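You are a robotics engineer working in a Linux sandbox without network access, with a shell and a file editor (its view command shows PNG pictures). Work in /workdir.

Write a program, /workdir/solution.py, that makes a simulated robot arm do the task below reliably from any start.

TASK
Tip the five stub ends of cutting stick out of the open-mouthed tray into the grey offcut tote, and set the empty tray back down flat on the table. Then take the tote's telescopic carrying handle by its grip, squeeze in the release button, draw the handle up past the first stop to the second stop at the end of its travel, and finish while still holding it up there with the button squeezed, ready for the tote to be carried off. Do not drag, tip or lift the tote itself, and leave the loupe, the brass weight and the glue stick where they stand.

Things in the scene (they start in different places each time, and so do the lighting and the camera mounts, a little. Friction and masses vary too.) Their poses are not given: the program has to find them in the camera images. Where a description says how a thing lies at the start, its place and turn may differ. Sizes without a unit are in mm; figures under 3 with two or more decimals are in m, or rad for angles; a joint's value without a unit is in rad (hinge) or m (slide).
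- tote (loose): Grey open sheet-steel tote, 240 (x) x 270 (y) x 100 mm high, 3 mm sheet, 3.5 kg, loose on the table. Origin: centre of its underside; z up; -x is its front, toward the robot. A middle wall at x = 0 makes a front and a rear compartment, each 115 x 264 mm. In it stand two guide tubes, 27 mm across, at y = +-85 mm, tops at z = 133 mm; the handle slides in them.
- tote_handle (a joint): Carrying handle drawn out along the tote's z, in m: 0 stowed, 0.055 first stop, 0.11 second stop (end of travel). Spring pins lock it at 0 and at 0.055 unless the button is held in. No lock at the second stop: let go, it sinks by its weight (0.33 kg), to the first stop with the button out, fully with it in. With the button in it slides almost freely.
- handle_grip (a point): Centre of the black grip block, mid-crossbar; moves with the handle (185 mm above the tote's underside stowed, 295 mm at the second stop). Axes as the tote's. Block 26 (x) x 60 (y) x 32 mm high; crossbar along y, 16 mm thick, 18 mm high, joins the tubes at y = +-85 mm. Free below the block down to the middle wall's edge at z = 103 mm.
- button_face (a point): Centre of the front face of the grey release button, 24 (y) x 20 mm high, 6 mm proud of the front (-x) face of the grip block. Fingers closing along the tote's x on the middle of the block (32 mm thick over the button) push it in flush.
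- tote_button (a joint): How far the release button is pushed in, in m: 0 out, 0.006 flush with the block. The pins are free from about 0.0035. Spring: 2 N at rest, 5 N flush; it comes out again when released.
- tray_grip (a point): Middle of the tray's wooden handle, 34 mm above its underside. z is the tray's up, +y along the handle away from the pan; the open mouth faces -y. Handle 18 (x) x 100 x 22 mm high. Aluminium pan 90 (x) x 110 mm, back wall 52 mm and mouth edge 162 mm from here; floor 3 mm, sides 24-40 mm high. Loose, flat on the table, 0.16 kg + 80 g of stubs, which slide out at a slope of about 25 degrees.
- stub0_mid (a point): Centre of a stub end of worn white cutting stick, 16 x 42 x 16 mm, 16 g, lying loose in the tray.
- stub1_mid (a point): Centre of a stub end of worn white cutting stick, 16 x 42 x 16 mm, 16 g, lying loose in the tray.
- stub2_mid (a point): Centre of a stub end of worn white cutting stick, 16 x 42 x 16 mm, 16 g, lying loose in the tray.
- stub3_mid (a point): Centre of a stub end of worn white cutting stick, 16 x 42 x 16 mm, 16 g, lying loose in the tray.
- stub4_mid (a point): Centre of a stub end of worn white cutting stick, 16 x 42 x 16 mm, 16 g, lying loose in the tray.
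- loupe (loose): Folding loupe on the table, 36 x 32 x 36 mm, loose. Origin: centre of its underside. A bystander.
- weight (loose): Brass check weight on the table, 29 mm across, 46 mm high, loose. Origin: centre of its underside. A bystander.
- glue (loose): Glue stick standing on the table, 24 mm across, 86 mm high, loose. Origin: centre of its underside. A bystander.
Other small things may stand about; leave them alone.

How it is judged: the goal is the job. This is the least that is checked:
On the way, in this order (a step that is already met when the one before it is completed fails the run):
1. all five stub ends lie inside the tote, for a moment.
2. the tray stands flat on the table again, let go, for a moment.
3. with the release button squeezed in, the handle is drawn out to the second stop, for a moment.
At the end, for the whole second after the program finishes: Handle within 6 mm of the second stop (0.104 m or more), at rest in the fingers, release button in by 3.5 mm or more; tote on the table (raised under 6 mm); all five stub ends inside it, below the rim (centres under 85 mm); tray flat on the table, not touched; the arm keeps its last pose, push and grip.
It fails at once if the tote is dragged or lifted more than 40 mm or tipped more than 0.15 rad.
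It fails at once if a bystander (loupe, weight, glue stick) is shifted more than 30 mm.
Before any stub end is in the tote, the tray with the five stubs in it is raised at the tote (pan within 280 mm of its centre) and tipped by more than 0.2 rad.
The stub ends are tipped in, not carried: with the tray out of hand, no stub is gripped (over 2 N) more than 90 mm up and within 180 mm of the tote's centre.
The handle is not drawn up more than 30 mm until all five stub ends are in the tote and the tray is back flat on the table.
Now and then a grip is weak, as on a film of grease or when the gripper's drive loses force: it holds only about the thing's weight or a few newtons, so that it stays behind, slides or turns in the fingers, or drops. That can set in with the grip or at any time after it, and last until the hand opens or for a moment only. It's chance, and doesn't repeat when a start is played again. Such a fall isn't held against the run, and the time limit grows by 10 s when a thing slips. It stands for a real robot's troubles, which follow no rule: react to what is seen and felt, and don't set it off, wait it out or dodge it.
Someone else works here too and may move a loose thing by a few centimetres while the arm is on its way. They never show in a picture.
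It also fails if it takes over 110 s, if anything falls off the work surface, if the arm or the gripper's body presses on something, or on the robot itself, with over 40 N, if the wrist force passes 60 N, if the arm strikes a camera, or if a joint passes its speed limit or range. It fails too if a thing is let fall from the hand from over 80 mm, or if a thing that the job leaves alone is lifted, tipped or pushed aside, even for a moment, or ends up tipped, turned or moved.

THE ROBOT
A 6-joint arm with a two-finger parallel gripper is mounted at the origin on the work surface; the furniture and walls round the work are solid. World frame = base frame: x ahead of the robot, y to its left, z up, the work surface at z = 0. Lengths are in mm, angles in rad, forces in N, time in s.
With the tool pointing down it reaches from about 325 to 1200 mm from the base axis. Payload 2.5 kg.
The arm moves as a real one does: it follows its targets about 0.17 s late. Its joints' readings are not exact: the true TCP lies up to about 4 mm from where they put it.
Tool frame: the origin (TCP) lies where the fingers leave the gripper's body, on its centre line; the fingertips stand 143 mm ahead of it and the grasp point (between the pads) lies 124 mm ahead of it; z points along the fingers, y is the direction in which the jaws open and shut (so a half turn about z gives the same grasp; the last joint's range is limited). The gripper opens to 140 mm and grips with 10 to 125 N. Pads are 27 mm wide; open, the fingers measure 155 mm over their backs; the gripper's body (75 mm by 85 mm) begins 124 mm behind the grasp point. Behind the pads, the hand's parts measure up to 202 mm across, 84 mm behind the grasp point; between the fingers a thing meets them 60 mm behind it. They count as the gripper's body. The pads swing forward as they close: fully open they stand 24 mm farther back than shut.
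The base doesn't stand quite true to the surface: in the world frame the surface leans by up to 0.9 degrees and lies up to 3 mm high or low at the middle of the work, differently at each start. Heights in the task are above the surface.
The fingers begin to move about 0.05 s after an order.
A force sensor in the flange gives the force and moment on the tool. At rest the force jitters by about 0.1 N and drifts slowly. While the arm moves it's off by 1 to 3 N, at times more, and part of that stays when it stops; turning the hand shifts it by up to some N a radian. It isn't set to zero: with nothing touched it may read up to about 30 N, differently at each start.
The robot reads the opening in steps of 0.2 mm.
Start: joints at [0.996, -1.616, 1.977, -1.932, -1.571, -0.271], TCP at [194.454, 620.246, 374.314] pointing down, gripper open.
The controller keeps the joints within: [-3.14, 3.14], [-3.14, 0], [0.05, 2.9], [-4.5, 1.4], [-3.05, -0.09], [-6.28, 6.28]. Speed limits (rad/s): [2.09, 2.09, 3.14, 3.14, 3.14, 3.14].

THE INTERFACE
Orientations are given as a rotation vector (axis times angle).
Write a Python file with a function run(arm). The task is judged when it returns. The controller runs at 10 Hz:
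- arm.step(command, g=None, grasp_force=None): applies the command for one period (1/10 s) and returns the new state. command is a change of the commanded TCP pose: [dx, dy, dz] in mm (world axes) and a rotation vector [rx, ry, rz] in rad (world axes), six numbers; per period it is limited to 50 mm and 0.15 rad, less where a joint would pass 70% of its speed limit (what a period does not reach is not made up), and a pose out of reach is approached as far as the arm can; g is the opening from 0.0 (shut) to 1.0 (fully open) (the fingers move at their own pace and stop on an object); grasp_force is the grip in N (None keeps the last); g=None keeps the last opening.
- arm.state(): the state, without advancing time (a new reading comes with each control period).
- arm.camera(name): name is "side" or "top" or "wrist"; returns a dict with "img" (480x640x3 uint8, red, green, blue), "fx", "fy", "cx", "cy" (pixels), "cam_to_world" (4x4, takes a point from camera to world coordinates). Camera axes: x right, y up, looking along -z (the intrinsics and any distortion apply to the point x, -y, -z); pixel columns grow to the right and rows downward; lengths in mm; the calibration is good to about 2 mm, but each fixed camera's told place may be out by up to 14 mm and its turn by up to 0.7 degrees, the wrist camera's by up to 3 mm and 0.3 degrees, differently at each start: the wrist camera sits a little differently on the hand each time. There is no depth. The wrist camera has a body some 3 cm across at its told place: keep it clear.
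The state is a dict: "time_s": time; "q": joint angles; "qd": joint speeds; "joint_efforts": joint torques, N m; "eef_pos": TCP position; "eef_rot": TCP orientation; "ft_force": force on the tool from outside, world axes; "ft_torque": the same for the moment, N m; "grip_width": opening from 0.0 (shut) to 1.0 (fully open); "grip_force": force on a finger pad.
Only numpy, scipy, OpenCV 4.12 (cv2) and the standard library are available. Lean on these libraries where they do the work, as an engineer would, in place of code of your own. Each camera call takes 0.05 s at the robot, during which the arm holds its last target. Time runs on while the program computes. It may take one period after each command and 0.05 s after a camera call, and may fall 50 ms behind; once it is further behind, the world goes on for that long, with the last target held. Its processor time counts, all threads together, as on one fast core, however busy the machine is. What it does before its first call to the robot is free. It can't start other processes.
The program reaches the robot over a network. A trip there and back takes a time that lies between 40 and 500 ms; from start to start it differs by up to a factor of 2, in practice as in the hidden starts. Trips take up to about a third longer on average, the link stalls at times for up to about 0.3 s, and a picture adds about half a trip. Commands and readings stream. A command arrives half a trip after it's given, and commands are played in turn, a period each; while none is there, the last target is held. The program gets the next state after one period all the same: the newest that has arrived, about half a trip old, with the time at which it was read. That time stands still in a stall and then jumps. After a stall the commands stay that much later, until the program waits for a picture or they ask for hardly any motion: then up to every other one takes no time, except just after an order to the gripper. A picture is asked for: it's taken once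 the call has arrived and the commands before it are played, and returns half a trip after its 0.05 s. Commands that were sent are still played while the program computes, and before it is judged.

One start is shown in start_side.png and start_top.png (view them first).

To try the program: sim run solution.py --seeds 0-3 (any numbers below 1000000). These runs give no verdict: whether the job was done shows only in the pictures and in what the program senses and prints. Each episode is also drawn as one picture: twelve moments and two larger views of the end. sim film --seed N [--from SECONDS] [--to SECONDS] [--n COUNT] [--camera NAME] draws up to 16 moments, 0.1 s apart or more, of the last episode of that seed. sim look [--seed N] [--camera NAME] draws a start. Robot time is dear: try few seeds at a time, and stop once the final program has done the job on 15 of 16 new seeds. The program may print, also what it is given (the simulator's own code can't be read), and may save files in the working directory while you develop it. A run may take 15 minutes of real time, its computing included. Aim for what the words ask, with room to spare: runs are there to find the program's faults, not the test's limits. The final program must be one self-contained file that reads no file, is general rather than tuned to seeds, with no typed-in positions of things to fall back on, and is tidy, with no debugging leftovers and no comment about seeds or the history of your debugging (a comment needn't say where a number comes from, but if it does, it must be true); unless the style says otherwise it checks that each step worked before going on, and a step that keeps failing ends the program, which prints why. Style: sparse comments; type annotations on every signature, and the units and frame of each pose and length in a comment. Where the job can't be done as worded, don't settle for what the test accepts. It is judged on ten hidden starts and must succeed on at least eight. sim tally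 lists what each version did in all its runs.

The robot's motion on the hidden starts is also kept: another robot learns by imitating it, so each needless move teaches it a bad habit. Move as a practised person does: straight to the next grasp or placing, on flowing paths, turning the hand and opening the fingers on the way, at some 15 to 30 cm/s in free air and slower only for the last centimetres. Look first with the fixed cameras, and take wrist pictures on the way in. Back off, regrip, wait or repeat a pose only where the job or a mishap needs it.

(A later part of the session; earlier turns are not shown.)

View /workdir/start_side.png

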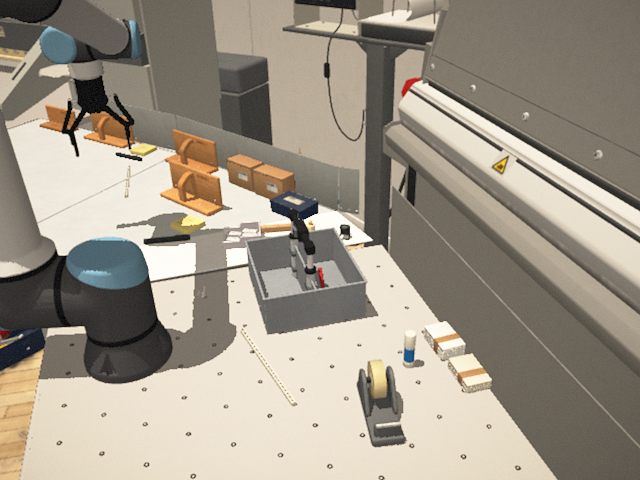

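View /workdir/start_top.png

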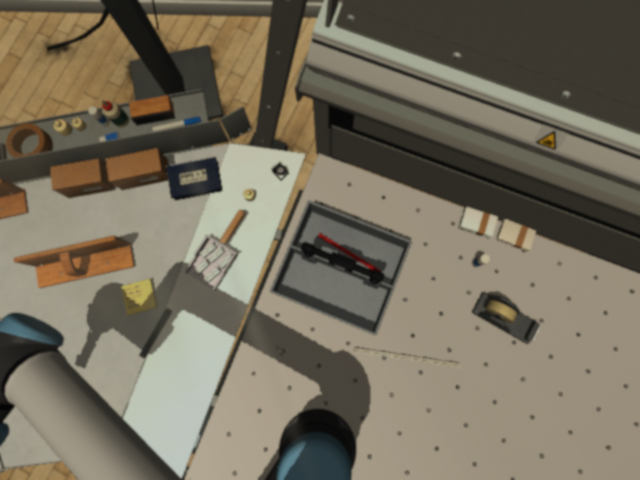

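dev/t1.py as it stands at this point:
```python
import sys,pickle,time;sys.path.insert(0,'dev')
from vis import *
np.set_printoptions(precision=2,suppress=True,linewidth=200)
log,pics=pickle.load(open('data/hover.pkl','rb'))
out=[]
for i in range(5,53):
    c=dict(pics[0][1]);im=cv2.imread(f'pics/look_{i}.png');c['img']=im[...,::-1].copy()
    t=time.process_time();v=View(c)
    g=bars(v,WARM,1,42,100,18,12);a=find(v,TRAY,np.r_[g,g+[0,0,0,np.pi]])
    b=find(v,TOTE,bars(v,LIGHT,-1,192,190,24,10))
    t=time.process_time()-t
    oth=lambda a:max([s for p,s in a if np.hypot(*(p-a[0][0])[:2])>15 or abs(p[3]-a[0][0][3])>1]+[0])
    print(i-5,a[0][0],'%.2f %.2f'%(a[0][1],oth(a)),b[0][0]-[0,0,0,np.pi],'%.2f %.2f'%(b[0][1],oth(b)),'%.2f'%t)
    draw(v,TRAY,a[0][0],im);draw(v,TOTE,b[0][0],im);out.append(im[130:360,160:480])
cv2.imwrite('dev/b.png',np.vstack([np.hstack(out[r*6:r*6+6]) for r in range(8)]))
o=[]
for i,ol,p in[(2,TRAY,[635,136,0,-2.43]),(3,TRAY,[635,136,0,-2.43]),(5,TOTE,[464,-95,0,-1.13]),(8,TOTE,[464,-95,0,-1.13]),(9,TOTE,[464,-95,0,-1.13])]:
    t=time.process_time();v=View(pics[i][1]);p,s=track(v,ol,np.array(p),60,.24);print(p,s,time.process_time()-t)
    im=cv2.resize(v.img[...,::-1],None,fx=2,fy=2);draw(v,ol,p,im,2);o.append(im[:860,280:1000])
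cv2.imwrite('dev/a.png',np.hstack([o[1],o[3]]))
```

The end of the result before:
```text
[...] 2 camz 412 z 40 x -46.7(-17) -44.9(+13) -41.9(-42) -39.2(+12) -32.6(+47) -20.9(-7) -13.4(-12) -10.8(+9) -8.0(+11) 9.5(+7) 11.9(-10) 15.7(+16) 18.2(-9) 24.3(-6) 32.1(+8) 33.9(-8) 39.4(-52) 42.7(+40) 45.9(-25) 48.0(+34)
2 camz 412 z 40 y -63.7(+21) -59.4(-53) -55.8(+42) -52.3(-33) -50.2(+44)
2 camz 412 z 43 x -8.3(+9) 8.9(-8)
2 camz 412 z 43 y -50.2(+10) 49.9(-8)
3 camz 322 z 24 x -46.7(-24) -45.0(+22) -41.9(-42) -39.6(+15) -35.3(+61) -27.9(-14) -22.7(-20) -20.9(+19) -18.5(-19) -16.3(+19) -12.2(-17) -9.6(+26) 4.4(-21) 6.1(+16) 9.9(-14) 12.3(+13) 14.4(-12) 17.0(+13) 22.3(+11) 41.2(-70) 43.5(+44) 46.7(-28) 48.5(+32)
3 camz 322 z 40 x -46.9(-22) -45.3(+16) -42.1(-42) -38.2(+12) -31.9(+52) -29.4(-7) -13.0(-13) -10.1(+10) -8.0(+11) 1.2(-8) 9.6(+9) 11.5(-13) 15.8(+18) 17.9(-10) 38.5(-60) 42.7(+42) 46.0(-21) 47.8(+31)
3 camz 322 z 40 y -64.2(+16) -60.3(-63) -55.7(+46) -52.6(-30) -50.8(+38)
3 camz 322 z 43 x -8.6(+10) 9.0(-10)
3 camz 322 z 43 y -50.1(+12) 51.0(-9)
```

```bash
cd /workdir; cat > solution.py <<'E'
"""Tip the stub ends from the tray into the tote, put the tray back and draw the tote's handle up.

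Lengths are in mm, angles in rad, forces in N; the frame is the world's unless a comment names another.
A thing's pose is (x, y, z, yaw): a point of its underside and the turn of its own frame about z.
A hand pose is (x, y, z, heading, tilt): the grasp point, the heading of the tool's x axis (the wrist
camera's side), and the angle by which that axis dips below the horizontal.
"""
from collections.abc import Callable, Sequence
from typing import Any

import cv2
import numpy as np
from scipy.interpolate import BSpline
from scipy.spatial.transform import Rotation

cv2.setNumThreads(1)
Array = np.ndarray

PERIOD = 0.1            # s
SPEED = 270.0           # mm/s in free air
TURN_RATE = 1.3         # rad/s of heading
TILT_RATE = 0.9         # rad/s of tilt
FULL_OPENING = 140.0    # mm
GRASP_POINT = 124.0     # mm along tool z
CARRY_Z = 250.0         # mm, grasp point; a level tray then clears the stowed handle
TRIES = 4

TRAY_HOLD = np.array([0.0, -20.0, 34.0])    # mm, tray frame: where the pads hold the handle
MOUTH = np.array([142.0, 0.0, 34.0])        # mm from the grasp point, tool axes: lip of the held tray
POUR_SPOT = np.array([-70.0, 25.0, 112.0])  # mm, tote frame: the lip while pouring
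POUR_TILT = 0.73        # rad
CARRY_TILT = -0.3       # rad, mouth up
BLOCK_Z = 185.0         # mm, tote frame: centre of the stowed grip block
FIRST_STOP = 55.0       # mm of handle travel
SECOND_STOP = 110.0     # mm of handle travel

LIGHT, WARM = 0, 1      # picture channels: log brightness, log of red over blue


class Failure(Exception):
    """A step of the job that cannot be completed."""


# ---------------------------------------------------------------- geometry

def attitude(pose: Array) -> Rotation:
    """Tool orientation at a hand pose."""
    return Rotation.from_euler("ZYX", [pose[3], pose[4], np.pi])


def point_on(thing: Array, point: Sequence[float]) -> Array:
    """World position of a point given in a thing's frame (mm)."""
    return thing[:3] + Rotation.from_euler("z", thing[3]).apply(point)


def nearest(angle: float, to: float, period: float = 2 * np.pi) -> float:
    return angle + period * round((to - angle) / period)


def at_height(pose: Array, z: float) -> Array:
    return np.r_[pose[:2], z, pose[3:]]


def raised(pose: Array, dz: float) -> Array:
    return at_height(pose, pose[2] + dz)


def lattice(*axes: Sequence[float]) -> Array:
    return np.stack(np.meshgrid(*axes), -1).reshape(-1, len(axes))


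# ---------------------------------------------------------------- vision

class View:
    """One picture with its camera pose (rot, pos: camera to world, mm)."""

    def __init__(self, shot: dict[str, Any]) -> None:
        self.optics = np.array([[shot["fx"], 0, -shot["cx"]], [0, -shot["fy"], -shot["cy"]], [0, 0, -1]])
        self.rot = np.array(shot["cam_to_world"])[:3, :3]
        self.pos = np.array(shot["cam_to_world"])[:3, 3]
        rgb = cv2.GaussianBlur(shot["img"].astype(np.float32), (0, 0), 0.6) + 10
        self.channels = (cv2.log(cv2.cvtColor(rgb, cv2.COLOR_RGB2GRAY)), cv2.log(rgb[..., 0] / rgb[..., 2]))
        self._slopes: dict[tuple[int, float], Array] = {}

    def project(self, x: Array, y: Array, z: Array | float) -> tuple[Array, Array]:
        """Pixel columns and rows of world points (mm)."""
        m = self.optics @ self.rot.T
        m = np.c_[m, -m @ self.pos].astype(np.float32)
        u, v, w = (r[0] * x + r[1] * y + (r[2] * z + r[3]) for r in m)
        return (u / w).astype(np.float32, copy=False), (v / w).astype(np.float32, copy=False)

    def sample(self, channel: int, x: Array, y: Array, z: Array | float) -> Array:
        """A channel's values at a 2-D array of world points (mm)."""
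        return cv2.remap(self.channels[channel], *self.project(x, y, z), cv2.INTER_LINEAR,
                         borderMode=cv2.BORDER_REPLICATE)

    def slopes(self, channel: int, blur: float) -> Array:
        """Image gradient, saturated so that faint and strong edges count nearly alike."""
        if (channel, blur) not in self._slopes:
            img = cv2.GaussianBlur(self.channels[channel], (0, 0), blur)
            gx, gy = (cv2.Sobel(img, cv2.CV_32F, *order, scale=blur / 8) for order in ((1, 0), (0, 1)))
            size = cv2.magnitude(gx, gy) + 0.04
            self._slopes[channel, blur] = cv2.merge([gx / size, gy / size])
        return self._slopes[channel, blur]


class Outline:
    """Level edges of a thing that is symmetric in its own x.

    An edge is (x0, y0, x1, y1, z, channel, sign, weight), in mm in the thing's frame, for the +x half.
    The sign is 1 where the channel is higher on the edge's left, -1 on its right, 0 where either may be.
    """

    def __init__(self, edges: Sequence[tuple], pitch: float) -> None:
        rows = []
        for x0, y0, x1, y1, z, channel, sign, weight in edges:
            length = np.hypot(x1 - x0, y1 - y0)
            tx, ty, n = (x1 - x0) / length, (y1 - y0) / length, max(2, round(length / pitch))
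            for s in (np.arange(n) + 0.5) / n * length:
                rows += [(side * (x0 + s * tx), y0 + s * ty, z, side * tx, ty, channel, side * sign,
                          weight * length / n) for side in (1, -1)]
        self.rows = np.array(rows, np.float32)
        self.rows[:, 7] /= self.rows[:, 7].sum()

    def score(self, view: View, poses: Array, blur: float) -> Array:
        """How well the picture's edges match, up to 1, for each of the thing's poses."""
        px, py, pz, yaw = np.atleast_2d(poses).astype(np.float32).T[:, :, None]
        c, s = np.cos(yaw), np.sin(yaw)
        total = np.zeros(len(px))
        for channel in np.unique(self.rows[:, 5]):
            x, y, z, tx, ty, _, sign, weight = self.rows[self.rows[:, 5] == channel].T
            wx, wy, wz = px + c * x - s * y, py + s * x + c * y, pz + z
            u, v = view.project(wx, wy, wz)
            u_on, v_on = view.project(wx + c * tx - s * ty, wy + s * tx + c * ty, wz)
            du, dv = u_on - u, v_on - v
            norm = cv2.magnitude(du, dv) + 1e-6
            slope = cv2.remap(view.slopes(int(channel), blur), u, v, cv2.INTER_LINEAR)
            across = (slope[..., 0] * dv - slope[..., 1] * du) / norm
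            along = (slope[..., 0] * du + slope[..., 1] * dv) / norm
            total += (np.where(sign == 0, np.abs(across), sign * across) - np.abs(along)) @ weight
        return total

    def polish(self, view: View, pose: Array, blurs: Sequence[float], free_z: bool) -> tuple[Array, float]:
        """Pattern search from a pose, halving the step for each blur."""
        moves = lattice([0, -2, 2], [0, -2, 2], [0, -4, 4] if free_z else [0], [0, -0.02, 0.02])
        for blur in blurs:
            for _ in range(6):
                scores = self.score(view, pose + moves, blur)
                pose = pose + moves[scores.argmax()]
                if scores.argmax() == 0:
                    break
            moves = moves / 2
        return pose, float(scores.max())

    def best_of(self, view: View, guesses: Array) -> tuple[Array, float]:
        """The best fit among rough poses, in a far view."""
        near = lattice([-5, 0, 5], [-5, 0, 5], [0], [-0.05, 0, 0.05])
        poses = (guesses[:, None] + near).reshape(-1, 4)
        scores = self.score(view, poses, 1.0).reshape(len(guesses), -1)
        starts = [guesses[i] + near[scores[i].argmax()] for i in np.argsort(-scores.max(1))[:5]]
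        return max((self.polish(view, p, (1.0, 1.0), False) for p in starts), key=lambda fit: fit[1])

    def track(self, view: View, prior: Array, reach: float, turn: float, free_z: bool = True) -> tuple[Array, float]:
        """The best fit within reach (mm) and turn (rad) of a prior pose, in a close view."""
        span = np.arange(-reach, reach + 1, 6)
        poses = prior + lattice(span, span, [0], np.arange(-turn, turn + 0.01, 0.06))
        starts = poses[np.argsort(-self.score(view, poses, 3.0))[:3]]
        rough = max((self.polish(view, p, (2.0, 1.0), free_z) for p in starts), key=lambda fit: fit[1])
        return self.polish(view, rough[0], (1.0,) * 4, free_z)


TRAY = Outline([
    (9, -46, 9, 46, 41, WARM, 1, 2), (7, 50, 0, 50, 41, WARM, 1, 4), (0, -50, 7, -50, 43, WARM, 1, 4),
    (47, -160, 47, -110, 24, LIGHT, 0, 0.5), (47, -104, 47, -54, 40, LIGHT, 0, 0.5),
    (42, -160, 42, -110, 24, LIGHT, 0, 1), (42, -104, 42, -58, 40, LIGHT, 0, 1),
    (44, -50.5, 14, -50.5, 40, LIGHT, 0, 0.5), (40, -55.7, 0, -55.7, 40, LIGHT, 0, 1)], 12)
RIM_EDGES = [
    (124, -132, 124, 132, 100, LIGHT, 0, 1), (118.2, -128, 118.2, 128, 100, LIGHT, -1, 0.5),
    (118, 139, 0, 139, 100, LIGHT, 0, 1), (114, 133, 6, 133, 100, LIGHT, -1, 0.5),
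    (0, -139, 118, -139, 100, LIGHT, 0, 1), (6, -133, 114, -133, 100, LIGHT, -1, 0.5)]


def tote_outline(drawn: float) -> Outline:
    """The tote's rim, grip block and crossbar, with the handle drawn out so far (mm)."""
    bar = [(13, -26, 13, 26, 197), (8, 36, 8, 70, 190), (8, -70, 8, -45, 190), (11, 75, 11, 92, 191)]
    return Outline(RIM_EDGES + [(*edge[:4], edge[4] + drawn, LIGHT, -1, 3) for edge in bar], 18)


TOTE = {drawn: tote_outline(drawn) for drawn in (0.0, FIRST_STOP)}


def rectangles(view: View, channel: int, sign: int, size: tuple[float, float], z: float, turn_step: float) -> Array:
    """Rough poses of rectangles (size in x and y, mm) at height z whose inside is higher in sign * channel."""
    cell, middle = 5.0, np.array([550.0, 50.0])     # mm: the grid that covers the arm's reach ahead
    axis = np.arange(-560, 561, cell, dtype=np.float32)
    a, b = np.meshgrid(axis, axis)
    half_x, half_y = (round(side / 2 / cell) for side in size)
    found = []
    for yaw in np.arange(-np.pi / 2, np.pi / 2, turn_step):
        c, s = np.float32(np.cos(yaw)), np.float32(np.sin(yaw))
        x, y = np.float32(middle[0]) + c * a - s * b, np.float32(middle[1]) + s * a + c * b
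        plan = sign * view.sample(channel, x, y, z)
        gx, gy = (np.tanh(cv2.Sobel(plan, cv2.CV_32F, *order)) for order in ((1, 0), (0, 1)))
        gx, gy = cv2.blur(gx, (1, 2 * half_y - 1)), cv2.blur(gy, (2 * half_x - 1, 1))
        match = (np.roll(gx, half_x, 1) - np.roll(gx, -half_x, 1) + np.roll(gy, half_y, 0) - np.roll(gy, -half_y, 0))
        peaks = np.flatnonzero((match == cv2.dilate(match, np.ones((7, 7), np.uint8))) & (match > 0.5))
        found += [(match.flat[i], x.flat[i], y.flat[i], 0.0, yaw) for i in peaks[np.argsort(-match.flat[peaks])[:3]]]
    return np.array(sorted(found, reverse=True)[:30]).reshape(-1, 5)[:, 1:]


def find_tray(view: View) -> tuple[Array, float]:
    handles = rectangles(view, WARM, 1, (18, 100), 42, 0.13)
    return TRAY.best_of(view, np.r_[handles, handles + [0, 0, 0, np.pi]])


def find_tote(view: View) -> tuple[Array, float]:
    return TOTE[0.0].best_of(view, rectangles(view, LIGHT, -1, (248, 278), 100, 0.09))


def pan_clutter(view: View, tray: Array) -> float:
    """Area (mm2) of thin dark lines, such as a stub's grooves and edges, over the floor of the pan."""
    a, b = np.meshgrid(np.arange(-36, 36, 0.5), np.arange(-158, -62, 0.5))
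    c, s = np.cos(tray[3]), np.sin(tray[3])
    plan = view.sample(LIGHT, tray[0] + c * a - s * b, tray[1] + s * a + c * b, tray[2] + 17)
    lines = cv2.morphologyEx(plan, cv2.MORPH_BLACKHAT, np.ones((5, 5), np.uint8))
    return float((lines > 0.08).sum() * 0.25)


# ---------------------------------------------------------------- the arm

class Hand:
    """The arm, driven by hand poses."""

    def __init__(self, arm: Any) -> None:
        self.arm = arm
        self.state = arm.state()
        self.pose = np.zeros(5)     # last commanded hand pose
        self.pose = self.measured()
        self.pace = 0.0             # mm/s of the last command
        self.camera_shift = 0.0     # mm along tool y, from the wrist camera's told place to its true one
        self.mount = (np.eye(3), np.zeros(3))

    def measured(self) -> Array:
        """The hand pose of the newest reading."""
        rot = Rotation.from_rotvec(self.state["eef_rot"])
        heading, tilt, _ = rot.as_euler("ZYX")
        return np.r_[self.state["eef_pos"] + rot.apply([0, 0, GRASP_POINT]), nearest(heading, self.pose[3]), tilt]

    @property
    def width(self) -> float:
        """Opening, mm."""
        return self.state["grip_width"] * FULL_OPENING

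    @property
    def wrench(self) -> Array:
        """Force (N) and moment (N m) on the tool, world axes, not zeroed."""
        return np.r_[self.state["ft_force"], self.state["ft_torque"]]

    def heading_for(self, heading: float, period: float = 2 * np.pi) -> float:
        """The equivalent heading that takes the least turn and leaves the last joint room."""
        heading = nearest(heading, self.pose[3], period)
        last_joint = self.state["q"][5] - (heading - self.measured()[3])
        return heading + period * np.sign(last_joint) * (abs(last_joint) > 4.9)

    def step(self, pose: Array, opening: float | None = None, force: float | None = None) -> None:
        """Command a hand pose, and perhaps an opening (mm) and grip (N), for one period."""
        old, new = attitude(self.pose), attitude(pose)
        shift = pose[:3] - self.pose[:3] - new.apply([0, 0, GRASP_POINT]) + old.apply([0, 0, GRASP_POINT])
        self.state = self.arm.step(np.r_[shift, (new * old.inv()).as_rotvec()],
                                   None if opening is None else opening / FULL_OPENING, force)
        self.pace = np.linalg.norm(pose[:3] - self.pose[:3]) / PERIOD
        self.pose = np.array(pose)

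    def follow(self, points: Sequence[Array], speed: float = SPEED, brake: float = 0.4,
               opening: float | None = None, stop: Callable[[], bool] | None = None) -> bool:
        """Sweep to the last hand pose, rounding the others off; False if stop() cut the move short.

        brake is the time (s) taken to slow down from full speed (mm/s).
        """
        control = np.array([self.pose, *points])
        degree = min(2, len(points))
        knots = np.r_[[0] * degree, np.linspace(0, 1, len(control) - degree + 1), [1] * degree]
        path = BSpline(knots, control, degree)(np.linspace(0, 1, 400))
        rates = np.abs(np.diff(path, axis=0)) / [speed, speed, speed, TURN_RATE, TILT_RATE]
        cost = np.linalg.norm([np.linalg.norm(rates[:, :3], axis=1), np.hypot(*rates[:, 3:].T)], 4, axis=0) + 1e-9
        done = np.cumsum(cost) - cost / 2
        share = np.minimum(np.sqrt((self.pace / speed) ** 2 + 2 * done / 0.4), np.sqrt(2 * (cost.sum() - done) / brake))
        times = np.r_[0, np.cumsum(cost / np.minimum(share, 1))]
        for t in np.linspace(0, times[-1], int(times[-1] / PERIOD) + 2)[1:]:
            self.step(np.array([np.interp(t, times, column) for column in path.T]), opening)
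            opening = None
            if stop and stop():
                return False
        self.pace = 0.0
        return True

    def wait(self, until: Callable[[], bool], periods: int = 15) -> bool:
        for _ in range(periods):
            if until():
                return True
            self.step(self.pose)
        return until()

    def arrived(self, within: float = 1.5) -> bool:
        return np.linalg.norm(self.measured()[:3] - self.pose[:3]) < within

    def mean_wrench(self, periods: int) -> Array:
        readings = [self.wrench]
        for _ in range(periods - 1):
            self.step(self.pose)
            readings.append(self.wrench)
        return np.mean(readings, axis=0)

    def descend(self, points: Sequence[Array], brake: float) -> bool:
        """Come down on to a grasp; if the fingers land on something, go back up and return False."""
        start, free = self.pose, self.wrench[2]

        def blocked() -> bool:
            return self.wrench[2] - free > 10

        if self.follow(points, 150, brake, stop=blocked):
            self.wait(lambda: blocked() or self.arrived(4))
        if not blocked():
            return True
        self.step(raised(self.pose, min(40, self.measured()[2] + 5 - self.pose[2])))
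        self.follow([at_height(self.pose, start[2])])
        return False

    def grip(self, force: float) -> float:
        """Shut the fingers and return the opening (mm) at which they stop."""
        before = self.width
        self.step(self.pose, 0.0, force)
        self.wait(lambda: self.width < before - 5)
        for _ in range(8):
            last = self.width
            self.step(self.pose)
            if last - self.width < 0.5:
                break
        return self.width

    def look(self) -> View:
        view = View(self.arm.camera("wrist"))
        self.state = self.arm.state()
        view.pos = view.pos + self.camera_shift * view.rot[:, 0]
        return view

    def look_between_fingers(self) -> View:
        """A wrist picture, with the camera's sideways error taken out by the open pads that it shows."""
        self.camera_shift = 0.0
        view = self.look()
        rot, pos = view.rot, view.pos
        view.rot, view.pos = self.mount
        shifts = np.arange(-6, 6.01, 0.1)
        y, z = np.meshgrid(shifts, np.arange(-12, 8, 2.0))
        edges = []
        for side in (-1, 1):
            light = view.sample(LIGHT, np.full_like(y, 13.5), y + side * self.width / 2, z).mean(0)
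            fall = np.maximum(-side * np.gradient(light), 0) ** 3
            edges.append(shifts @ fall / (fall.sum() + 1e-12))
        if abs(edges[1] - edges[0]) < 3:
            self.camera_shift = -float(np.mean(edges))
        print("fingers", np.round(edges, 2))
        view.rot, view.pos = rot, pos + self.camera_shift * rot[:, 0]
        return view
E
cat > dev/t1.py <<'E'
import sys,pickle,time;sys.path.insert(0,'.')
from solution import *
np.set_printoptions(precision=2,suppress=True,linewidth=200)
def draw(view, outline, pose, im, k=1):
    x, y, z = outline.rows[:, :3].T
    c, s = np.cos(pose[3]), np.sin(pose[3])
    u, v = view.project(pose[0] + c * x - s * y, pose[1] + s * x + c * y, z + pose[2])
    for a, b in zip(u, v): cv2.circle(im, (int(((a+.5)*k-.5) * 16), int(((b+.5)*k-.5) * 16)), 12, (0, 255, 0), -1, cv2.LINE_AA, 4)
if __name__=='__main__':
  log,pics=pickle.load(open('data/hover.pkl','rb'))
  out=[];L=[]
  for i in range(5,53):
    c=dict(pics[0][1]);im=cv2.imread(f'pics/look_{i}.png');c['img']=im[...,::-1].copy()
    t=time.process_time();v=View(c)
    a=find_tray(v);b=find_tote(v)
    t=time.process_time()-t
    loc=lambda p:Rotation.from_euler('z',-b[0][3]).apply(point_on(a[0],p)-b[0][:3])[:2]
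    d=lambda p:np.linalg.norm(np.maximum(abs(loc(p))-[124,139],0))
    print(i-5,a[0],'%.2f'%a[1],b[0],'%.2f'%b[1],'%.2f'%t,'grip-tote %.0f'%d([0,-20,0]),'min %.0f'%min(d(p) for p in[[0,50,0],[47,-162,0],[-47,-162,0],[47,-52,0],[-47,-52,0]]));L.append((a[0],b[0]))
    draw(v,TRAY,a[0],im);draw(v,TOTE[0],b[0],im);out.append(im[130:360,160:480])
  pickle.dump(L,open('data/layouts.pkl','wb'))
  cv2.imwrite('dev/b.png',np.vstack([np.hstack(out[r*6:r*6+6]) for r in range(8)]))
  for i,ol,p in[(2,TRAY,[635,136,0,-2.43]),(3,TRAY,[635,136,0,-2.43]),(5,TOTE[0],[464,-95,0,-1.13]),(8,TOTE[0],[464,-95,0,-1.13]),(9,TOTE[0],[464,-95,0,-1.13])]:
    t=time.process_time();v=View(pics[i][1]);p,s=ol.track(v,np.array(p),60,.24);print(p,s,time.process_time()-t, pan_clutter(v,p))
E
python3 dev/t1.py
```

View /workdir/dev/b.png

```text
0 [641.52 140.52   0.     3.9 ] 0.64 [461.9  -96.45   0.    -1.13] 0.70 0.09 grip-tote 123 min 80
1 [545.94 309.07   0.    -0.65] 0.57 [531.83 -32.86   0.    -0.5 ] 0.59 0.08 grip-tote 151 min 6
2 [438.55 258.42   0.     1.76] 0.60 [ 528.98 -166.32    0.     -0.65] 0.56 0.07 grip-tote 249 min 203
3 [551.19 294.07   0.    -0.69] 0.59 [ 508.96 -104.07    0.     -0.23] 0.64 0.07 grip-tote 240 min 92
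4 [391.95 213.96   0.     2.2 ] 0.54 [516.36 -84.91   0.    -0.53] 0.60 0.07 grip-tote 147 min 110
5 [592.98 234.09   0.     4.5 ] 0.60 [531.4  -59.56   0.    -0.8 ] 0.47 0.07 grip-tote 116 min 74
6 [536.54 321.97   0.    -0.49] 0.52 [ 509.93 -122.79    0.     -0.82] 0.57 0.07 grip-tote 242 min 98
7 [534.78 400.2    0.    -0.01] 0.59 [532.51 -27.93   0.    -0.84] 0.53 0.07 grip-tote 224 min 85
8 [483.17 183.12   0.     3.33] 0.51 [576.02 -62.5    0.    -0.33] 0.51 0.06 grip-tote 97 min 27
9 [528.2  283.72   0.    -1.08] 0.59 [ 489.39 -211.      0.     -0.58] 0.59 0.08 grip-tote 305 min 200
10 [429.76 231.17   0.     3.39] 0.51 [471.7  -35.88   0.    -0.5 ] 0.64 0.07 grip-tote 105 min 39
11 [429.54 175.85   0.     2.96] 0.51 [ 450.88 -188.62    0.     -0.94] 0.57 0.07 grip-tote 210 min 150
12 [428.38 255.67   0.     1.81] 0.55 [484.6  -27.05   0.    -0.91] 0.56 0.07 grip-tote 126 min 72
13 [649.8  228.62   0.     4.53] 0.57 [559.23 -60.48   0.    -0.82] 0.53 0.07 grip-tote 120 min 68
14 [300.66 367.16   0.     1.  ] 0.58 [519.69 -91.8    0.    -0.11] 0.60 0.07 grip-tote 311 min 180
15 [508.75 219.26   0.     4.22] 0.57 [527.5  -64.68   0.    -0.93] 0.54 0.07 grip-tote 133 min 79
16 [557.32 247.95   0.     4.5 ] 0.62 [523.48 -42.87   0.    -0.32] 0.54 0.07 grip-tote 145 min 95
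17 [386.14 236.33   0.     1.84] 0.56 [ 539.   -108.59    0.     -0.78] 0.56 0.08 grip-tote 218 min 157
18 [512.23 297.69   0.    -0.52] 0.59 [ 507.09 -116.24    0.     -1.37] 0.66 0.07 grip-tote 266 min 128
19 [617.   245.     0.    -1.63] 0.57 [500.51 -39.16   0.    -0.9 ] 0.60 0.07 grip-tote 121 min 64
20 [394.8  235.9    0.     1.72] 0.61 [ 501.83 -109.86    0.     -0.35] 0.57 0.07 grip-tote 177 min 135
21 [445.67 251.87   0.     1.95] 0.55 [ 496.71 -123.17    0.     -0.85] 0.50 0.07 grip-tote 205 min 166
22 [542.82 319.35   0.    -1.19] 0.57 [ 434.47 -106.79    0.     -0.53] 0.64 0.07 grip-tote 268 min 140
23 [488.23 397.82   0.    -0.89] 0.58 [484.35 -74.12   0.    -0.81] 0.61 0.07 grip-tote 275 min 183
24 [644.54 177.6    0.     3.81] 0.58 [ 466.23 -167.28    0.     -0.63] 0.59 0.07 grip-tote 250 min 213
25 [488.89 342.97   0.    -0.39] 0.56 [ 459.84 -177.49    0.     -0.59] 0.47 0.07 grip-tote 321 min 172
26 [539.19 299.56   0.    -0.84] 0.59 [ 443.5  -119.32    0.     -0.4 ] 0.65 0.07 grip-tote 266 min 117
27 [543.   233.04   0.     2.98] 0.57 [477.48 -82.58   0.    -0.62] 0.51 0.07 grip-tote 174 min 111
28 [403.97 327.17   0.     1.61] 0.57 [539.87 -36.83   0.    -0.91] 0.50 0.07 grip-tote 235 min 140
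29 [396.31 354.65   0.     0.64] 0.58 [ 509.76 -105.8     0.     -0.58] 0.63 0.07 grip-tote 271 min 121
30 [415.64 202.59   0.     3.38] 0.53 [ 510.9  -147.73    0.     -0.53] 0.53 0.07 grip-tote 198 min 128
31 [545.93 341.9    0.     0.43] 0.62 [ 550.12 -134.85    0.     -0.75] 0.52 0.07 grip-tote 272 min 125
32 [427.25 288.94   0.     1.29] 0.57 [ 512.87 -110.39    0.     -0.86] 0.51 0.07 grip-tote 228 min 129
33 [384.88 220.95   0.     2.09] 0.53 [ 461.05 -101.84    0.     -1.04] 0.57 0.07 grip-tote 193 min 146
34 [565.62 242.03   0.     4.54] 0.54 [ 516.82 -132.07    0.     -0.84] 0.56 0.07 grip-tote 193 min 155
35 [567.7  212.93   0.     3.89] 0.58 [492.32 -51.03   0.    -0.32] 0.65 0.07 grip-tote 145 min 111
36 [504.02 282.85   0.    -0.8 ] 0.56 [519.24 -96.51   0.    -0.85] 0.54 0.07 grip-tote 188 min 116
37 [490.95 305.98   0.    -0.57] 0.57 [ 480.48 -150.35    0.     -0.48] 0.61 0.07 grip-tote 263 min 114
38 [463.36 144.44   0.     2.36] 0.51 [ 495.73 -103.15    0.     -0.62] 0.62 0.07 grip-tote 77 min 54
39 [538.83 335.3    0.    -1.33] 0.57 [ 528.34 -129.2     0.     -0.95] 0.68 0.07 grip-tote 283 min 235
40 [485.93 175.09   0.     2.96] 0.56 [ 458.76 -107.6     0.     -1.15] 0.66 0.07 grip-tote 140 min 82
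41 [493.87 293.3    0.     3.03] 0.57 [ 430.93 -116.64    0.     -0.44] 0.55 0.07 grip-tote 278 min 211
42 [508.41 298.39   0.     4.65] 0.61 [555.34 -82.19   0.    -0.4 ] 0.58 0.07 grip-tote 206 min 166
43 [534.78 243.36   0.     4.5 ] 0.58 [470.46 -80.36   0.    -0.25] 0.65 0.07 grip-tote 190 min 142
44 [539.93 366.94   0.    -1.06] 0.60 [ 537.45 -135.15    0.     -0.55] 0.64 0.07 grip-tote 310 min 215
45 [357.59 273.19   0.     1.9 ] 0.57 [ 461.55 -126.26    0.     -0.45] 0.53 0.07 grip-tote 229 min 193
46 [458.52 374.68   0.     0.08] 0.56 [524.73 -99.3    0.    -0.43] 0.60 0.08 grip-tote 276 min 138
47 [509.93 309.19   0.    -0.46] 0.57 [ 482.33 -114.27    0.     -1.23] 0.72 0.08 grip-tote 252 min 119
[638.25 141.75  -1.5   -2.37] 0.6729901432991028 0.03444661300000007 1139.5
[637.25 143.     6.    -2.36] 0.7144542038440704 0.03172693199999976 1458.0
[461.5  -94.75   3.5   -1.12] 0.6081646084785461 0.06516041600000033 382.25
[461.   -95.5    4.5   -1.12] 0.5633662939071655 0.11820463699999983 546.5
[460.25 -95.25   2.5   -1.13] 0.4426525831222534 0.1528186189999996 919.25
```

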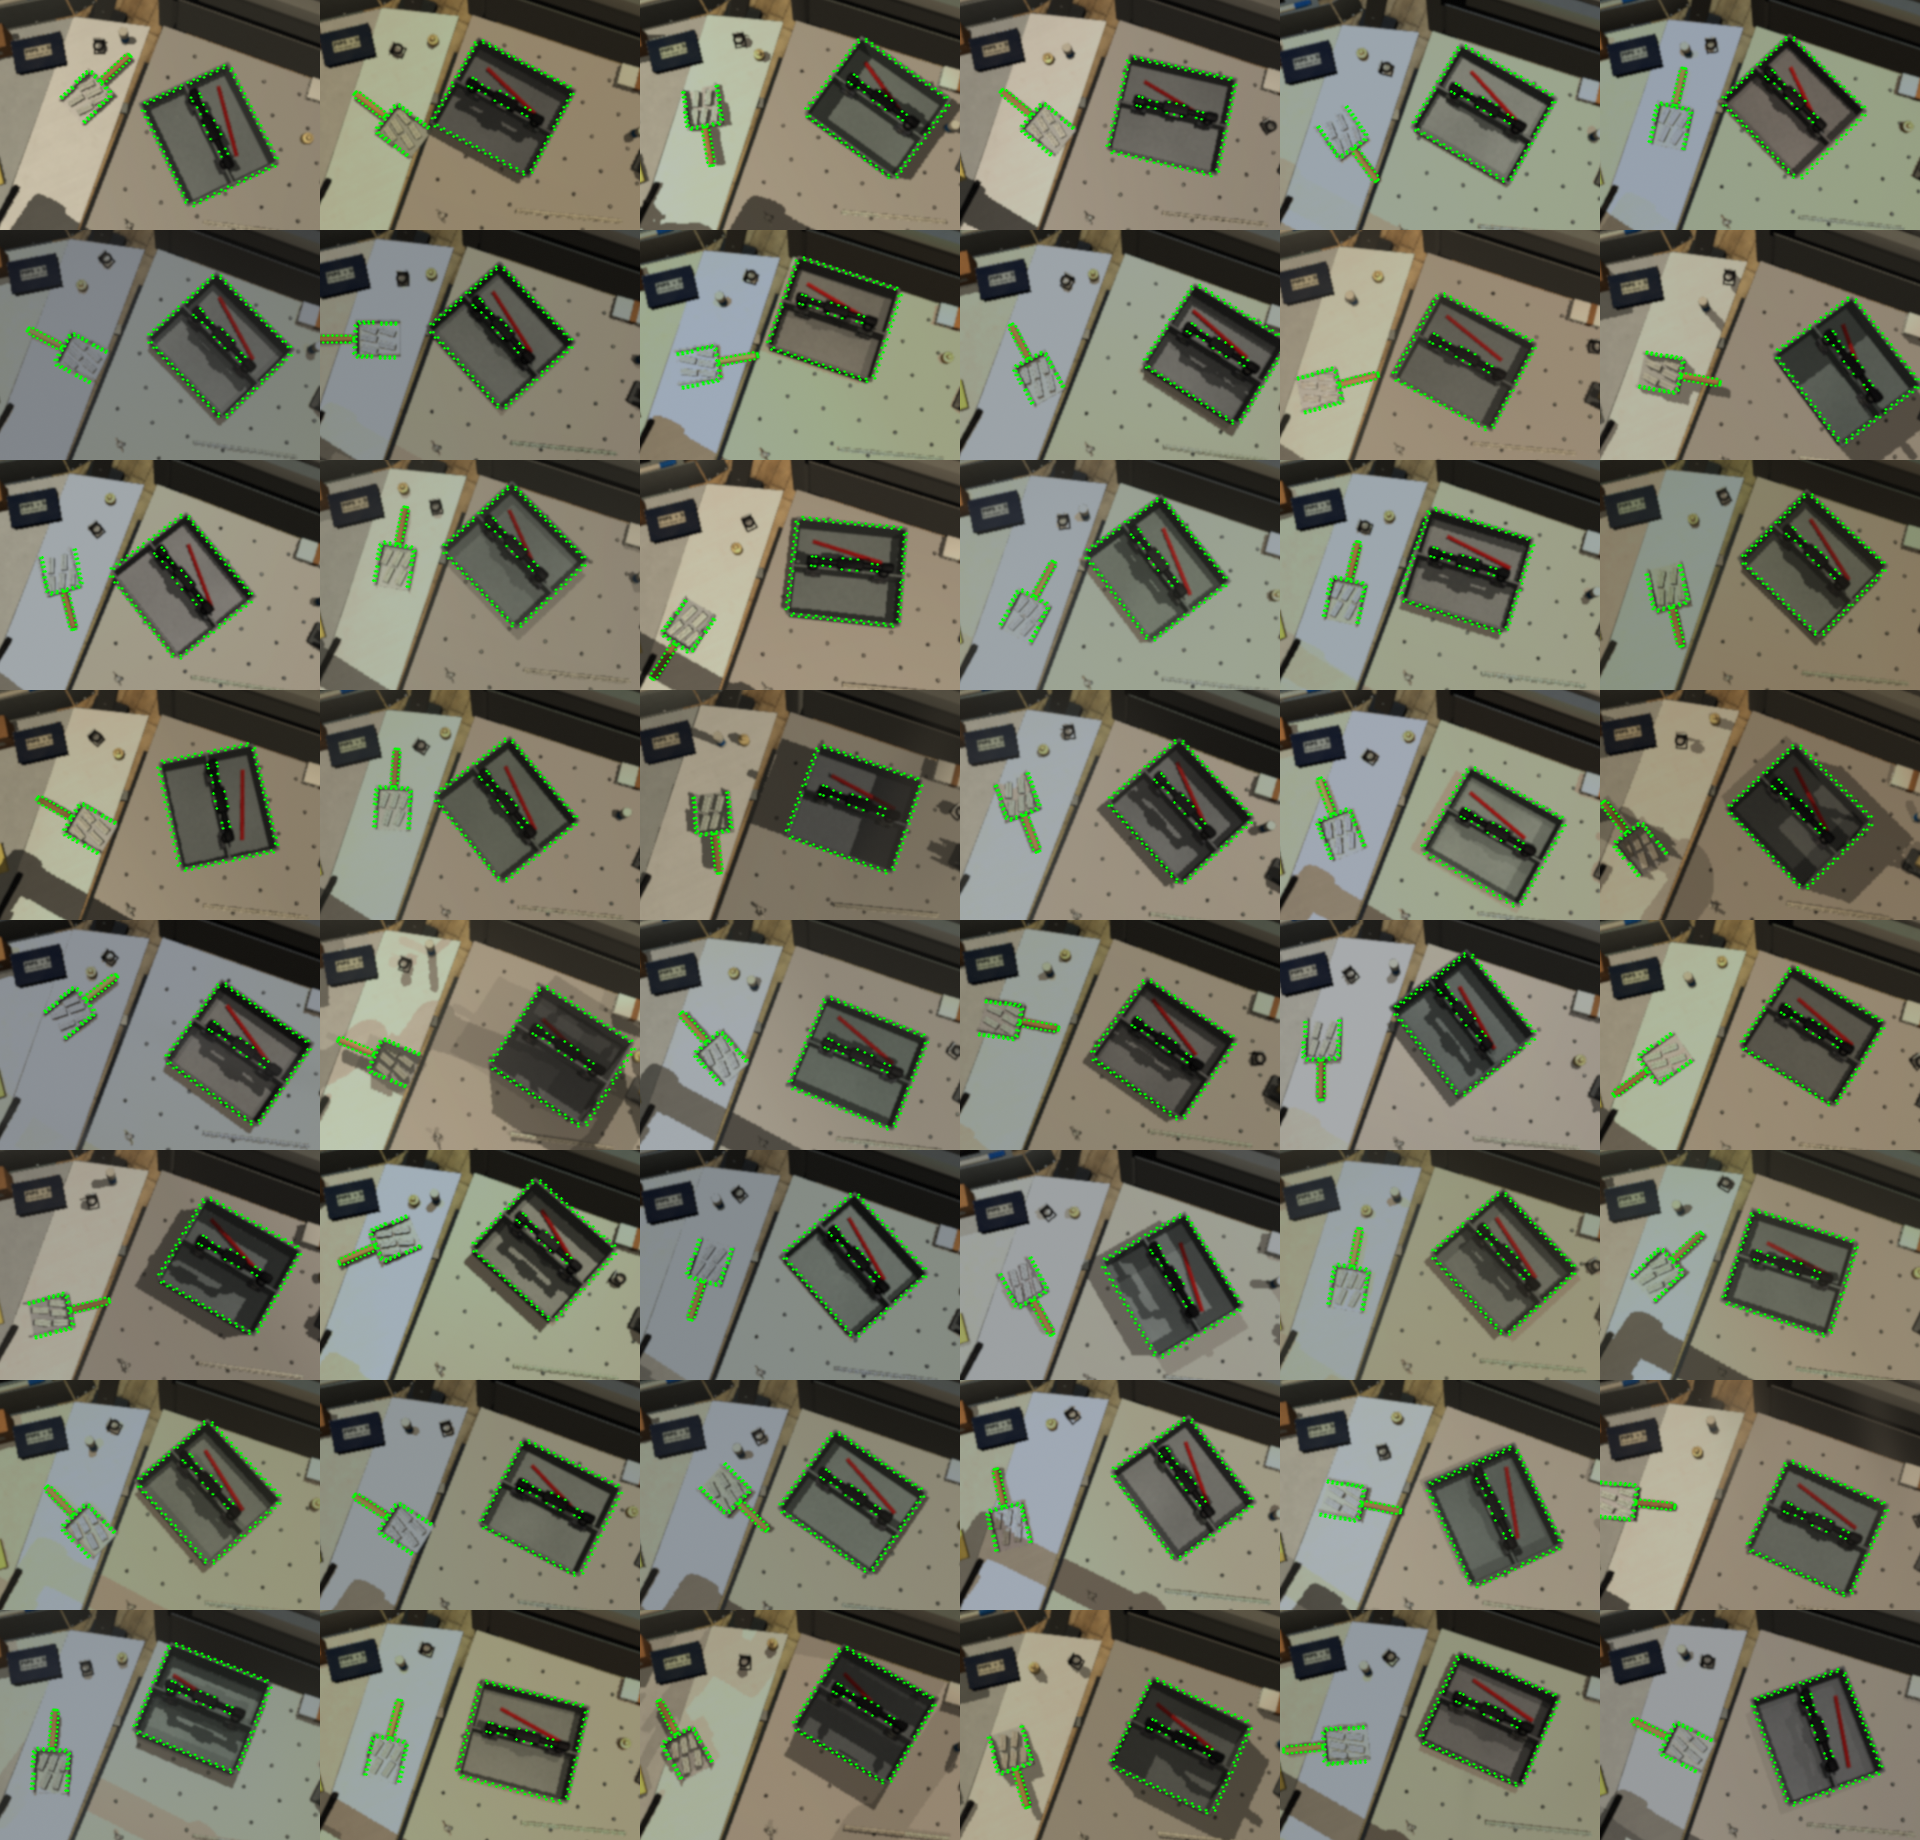

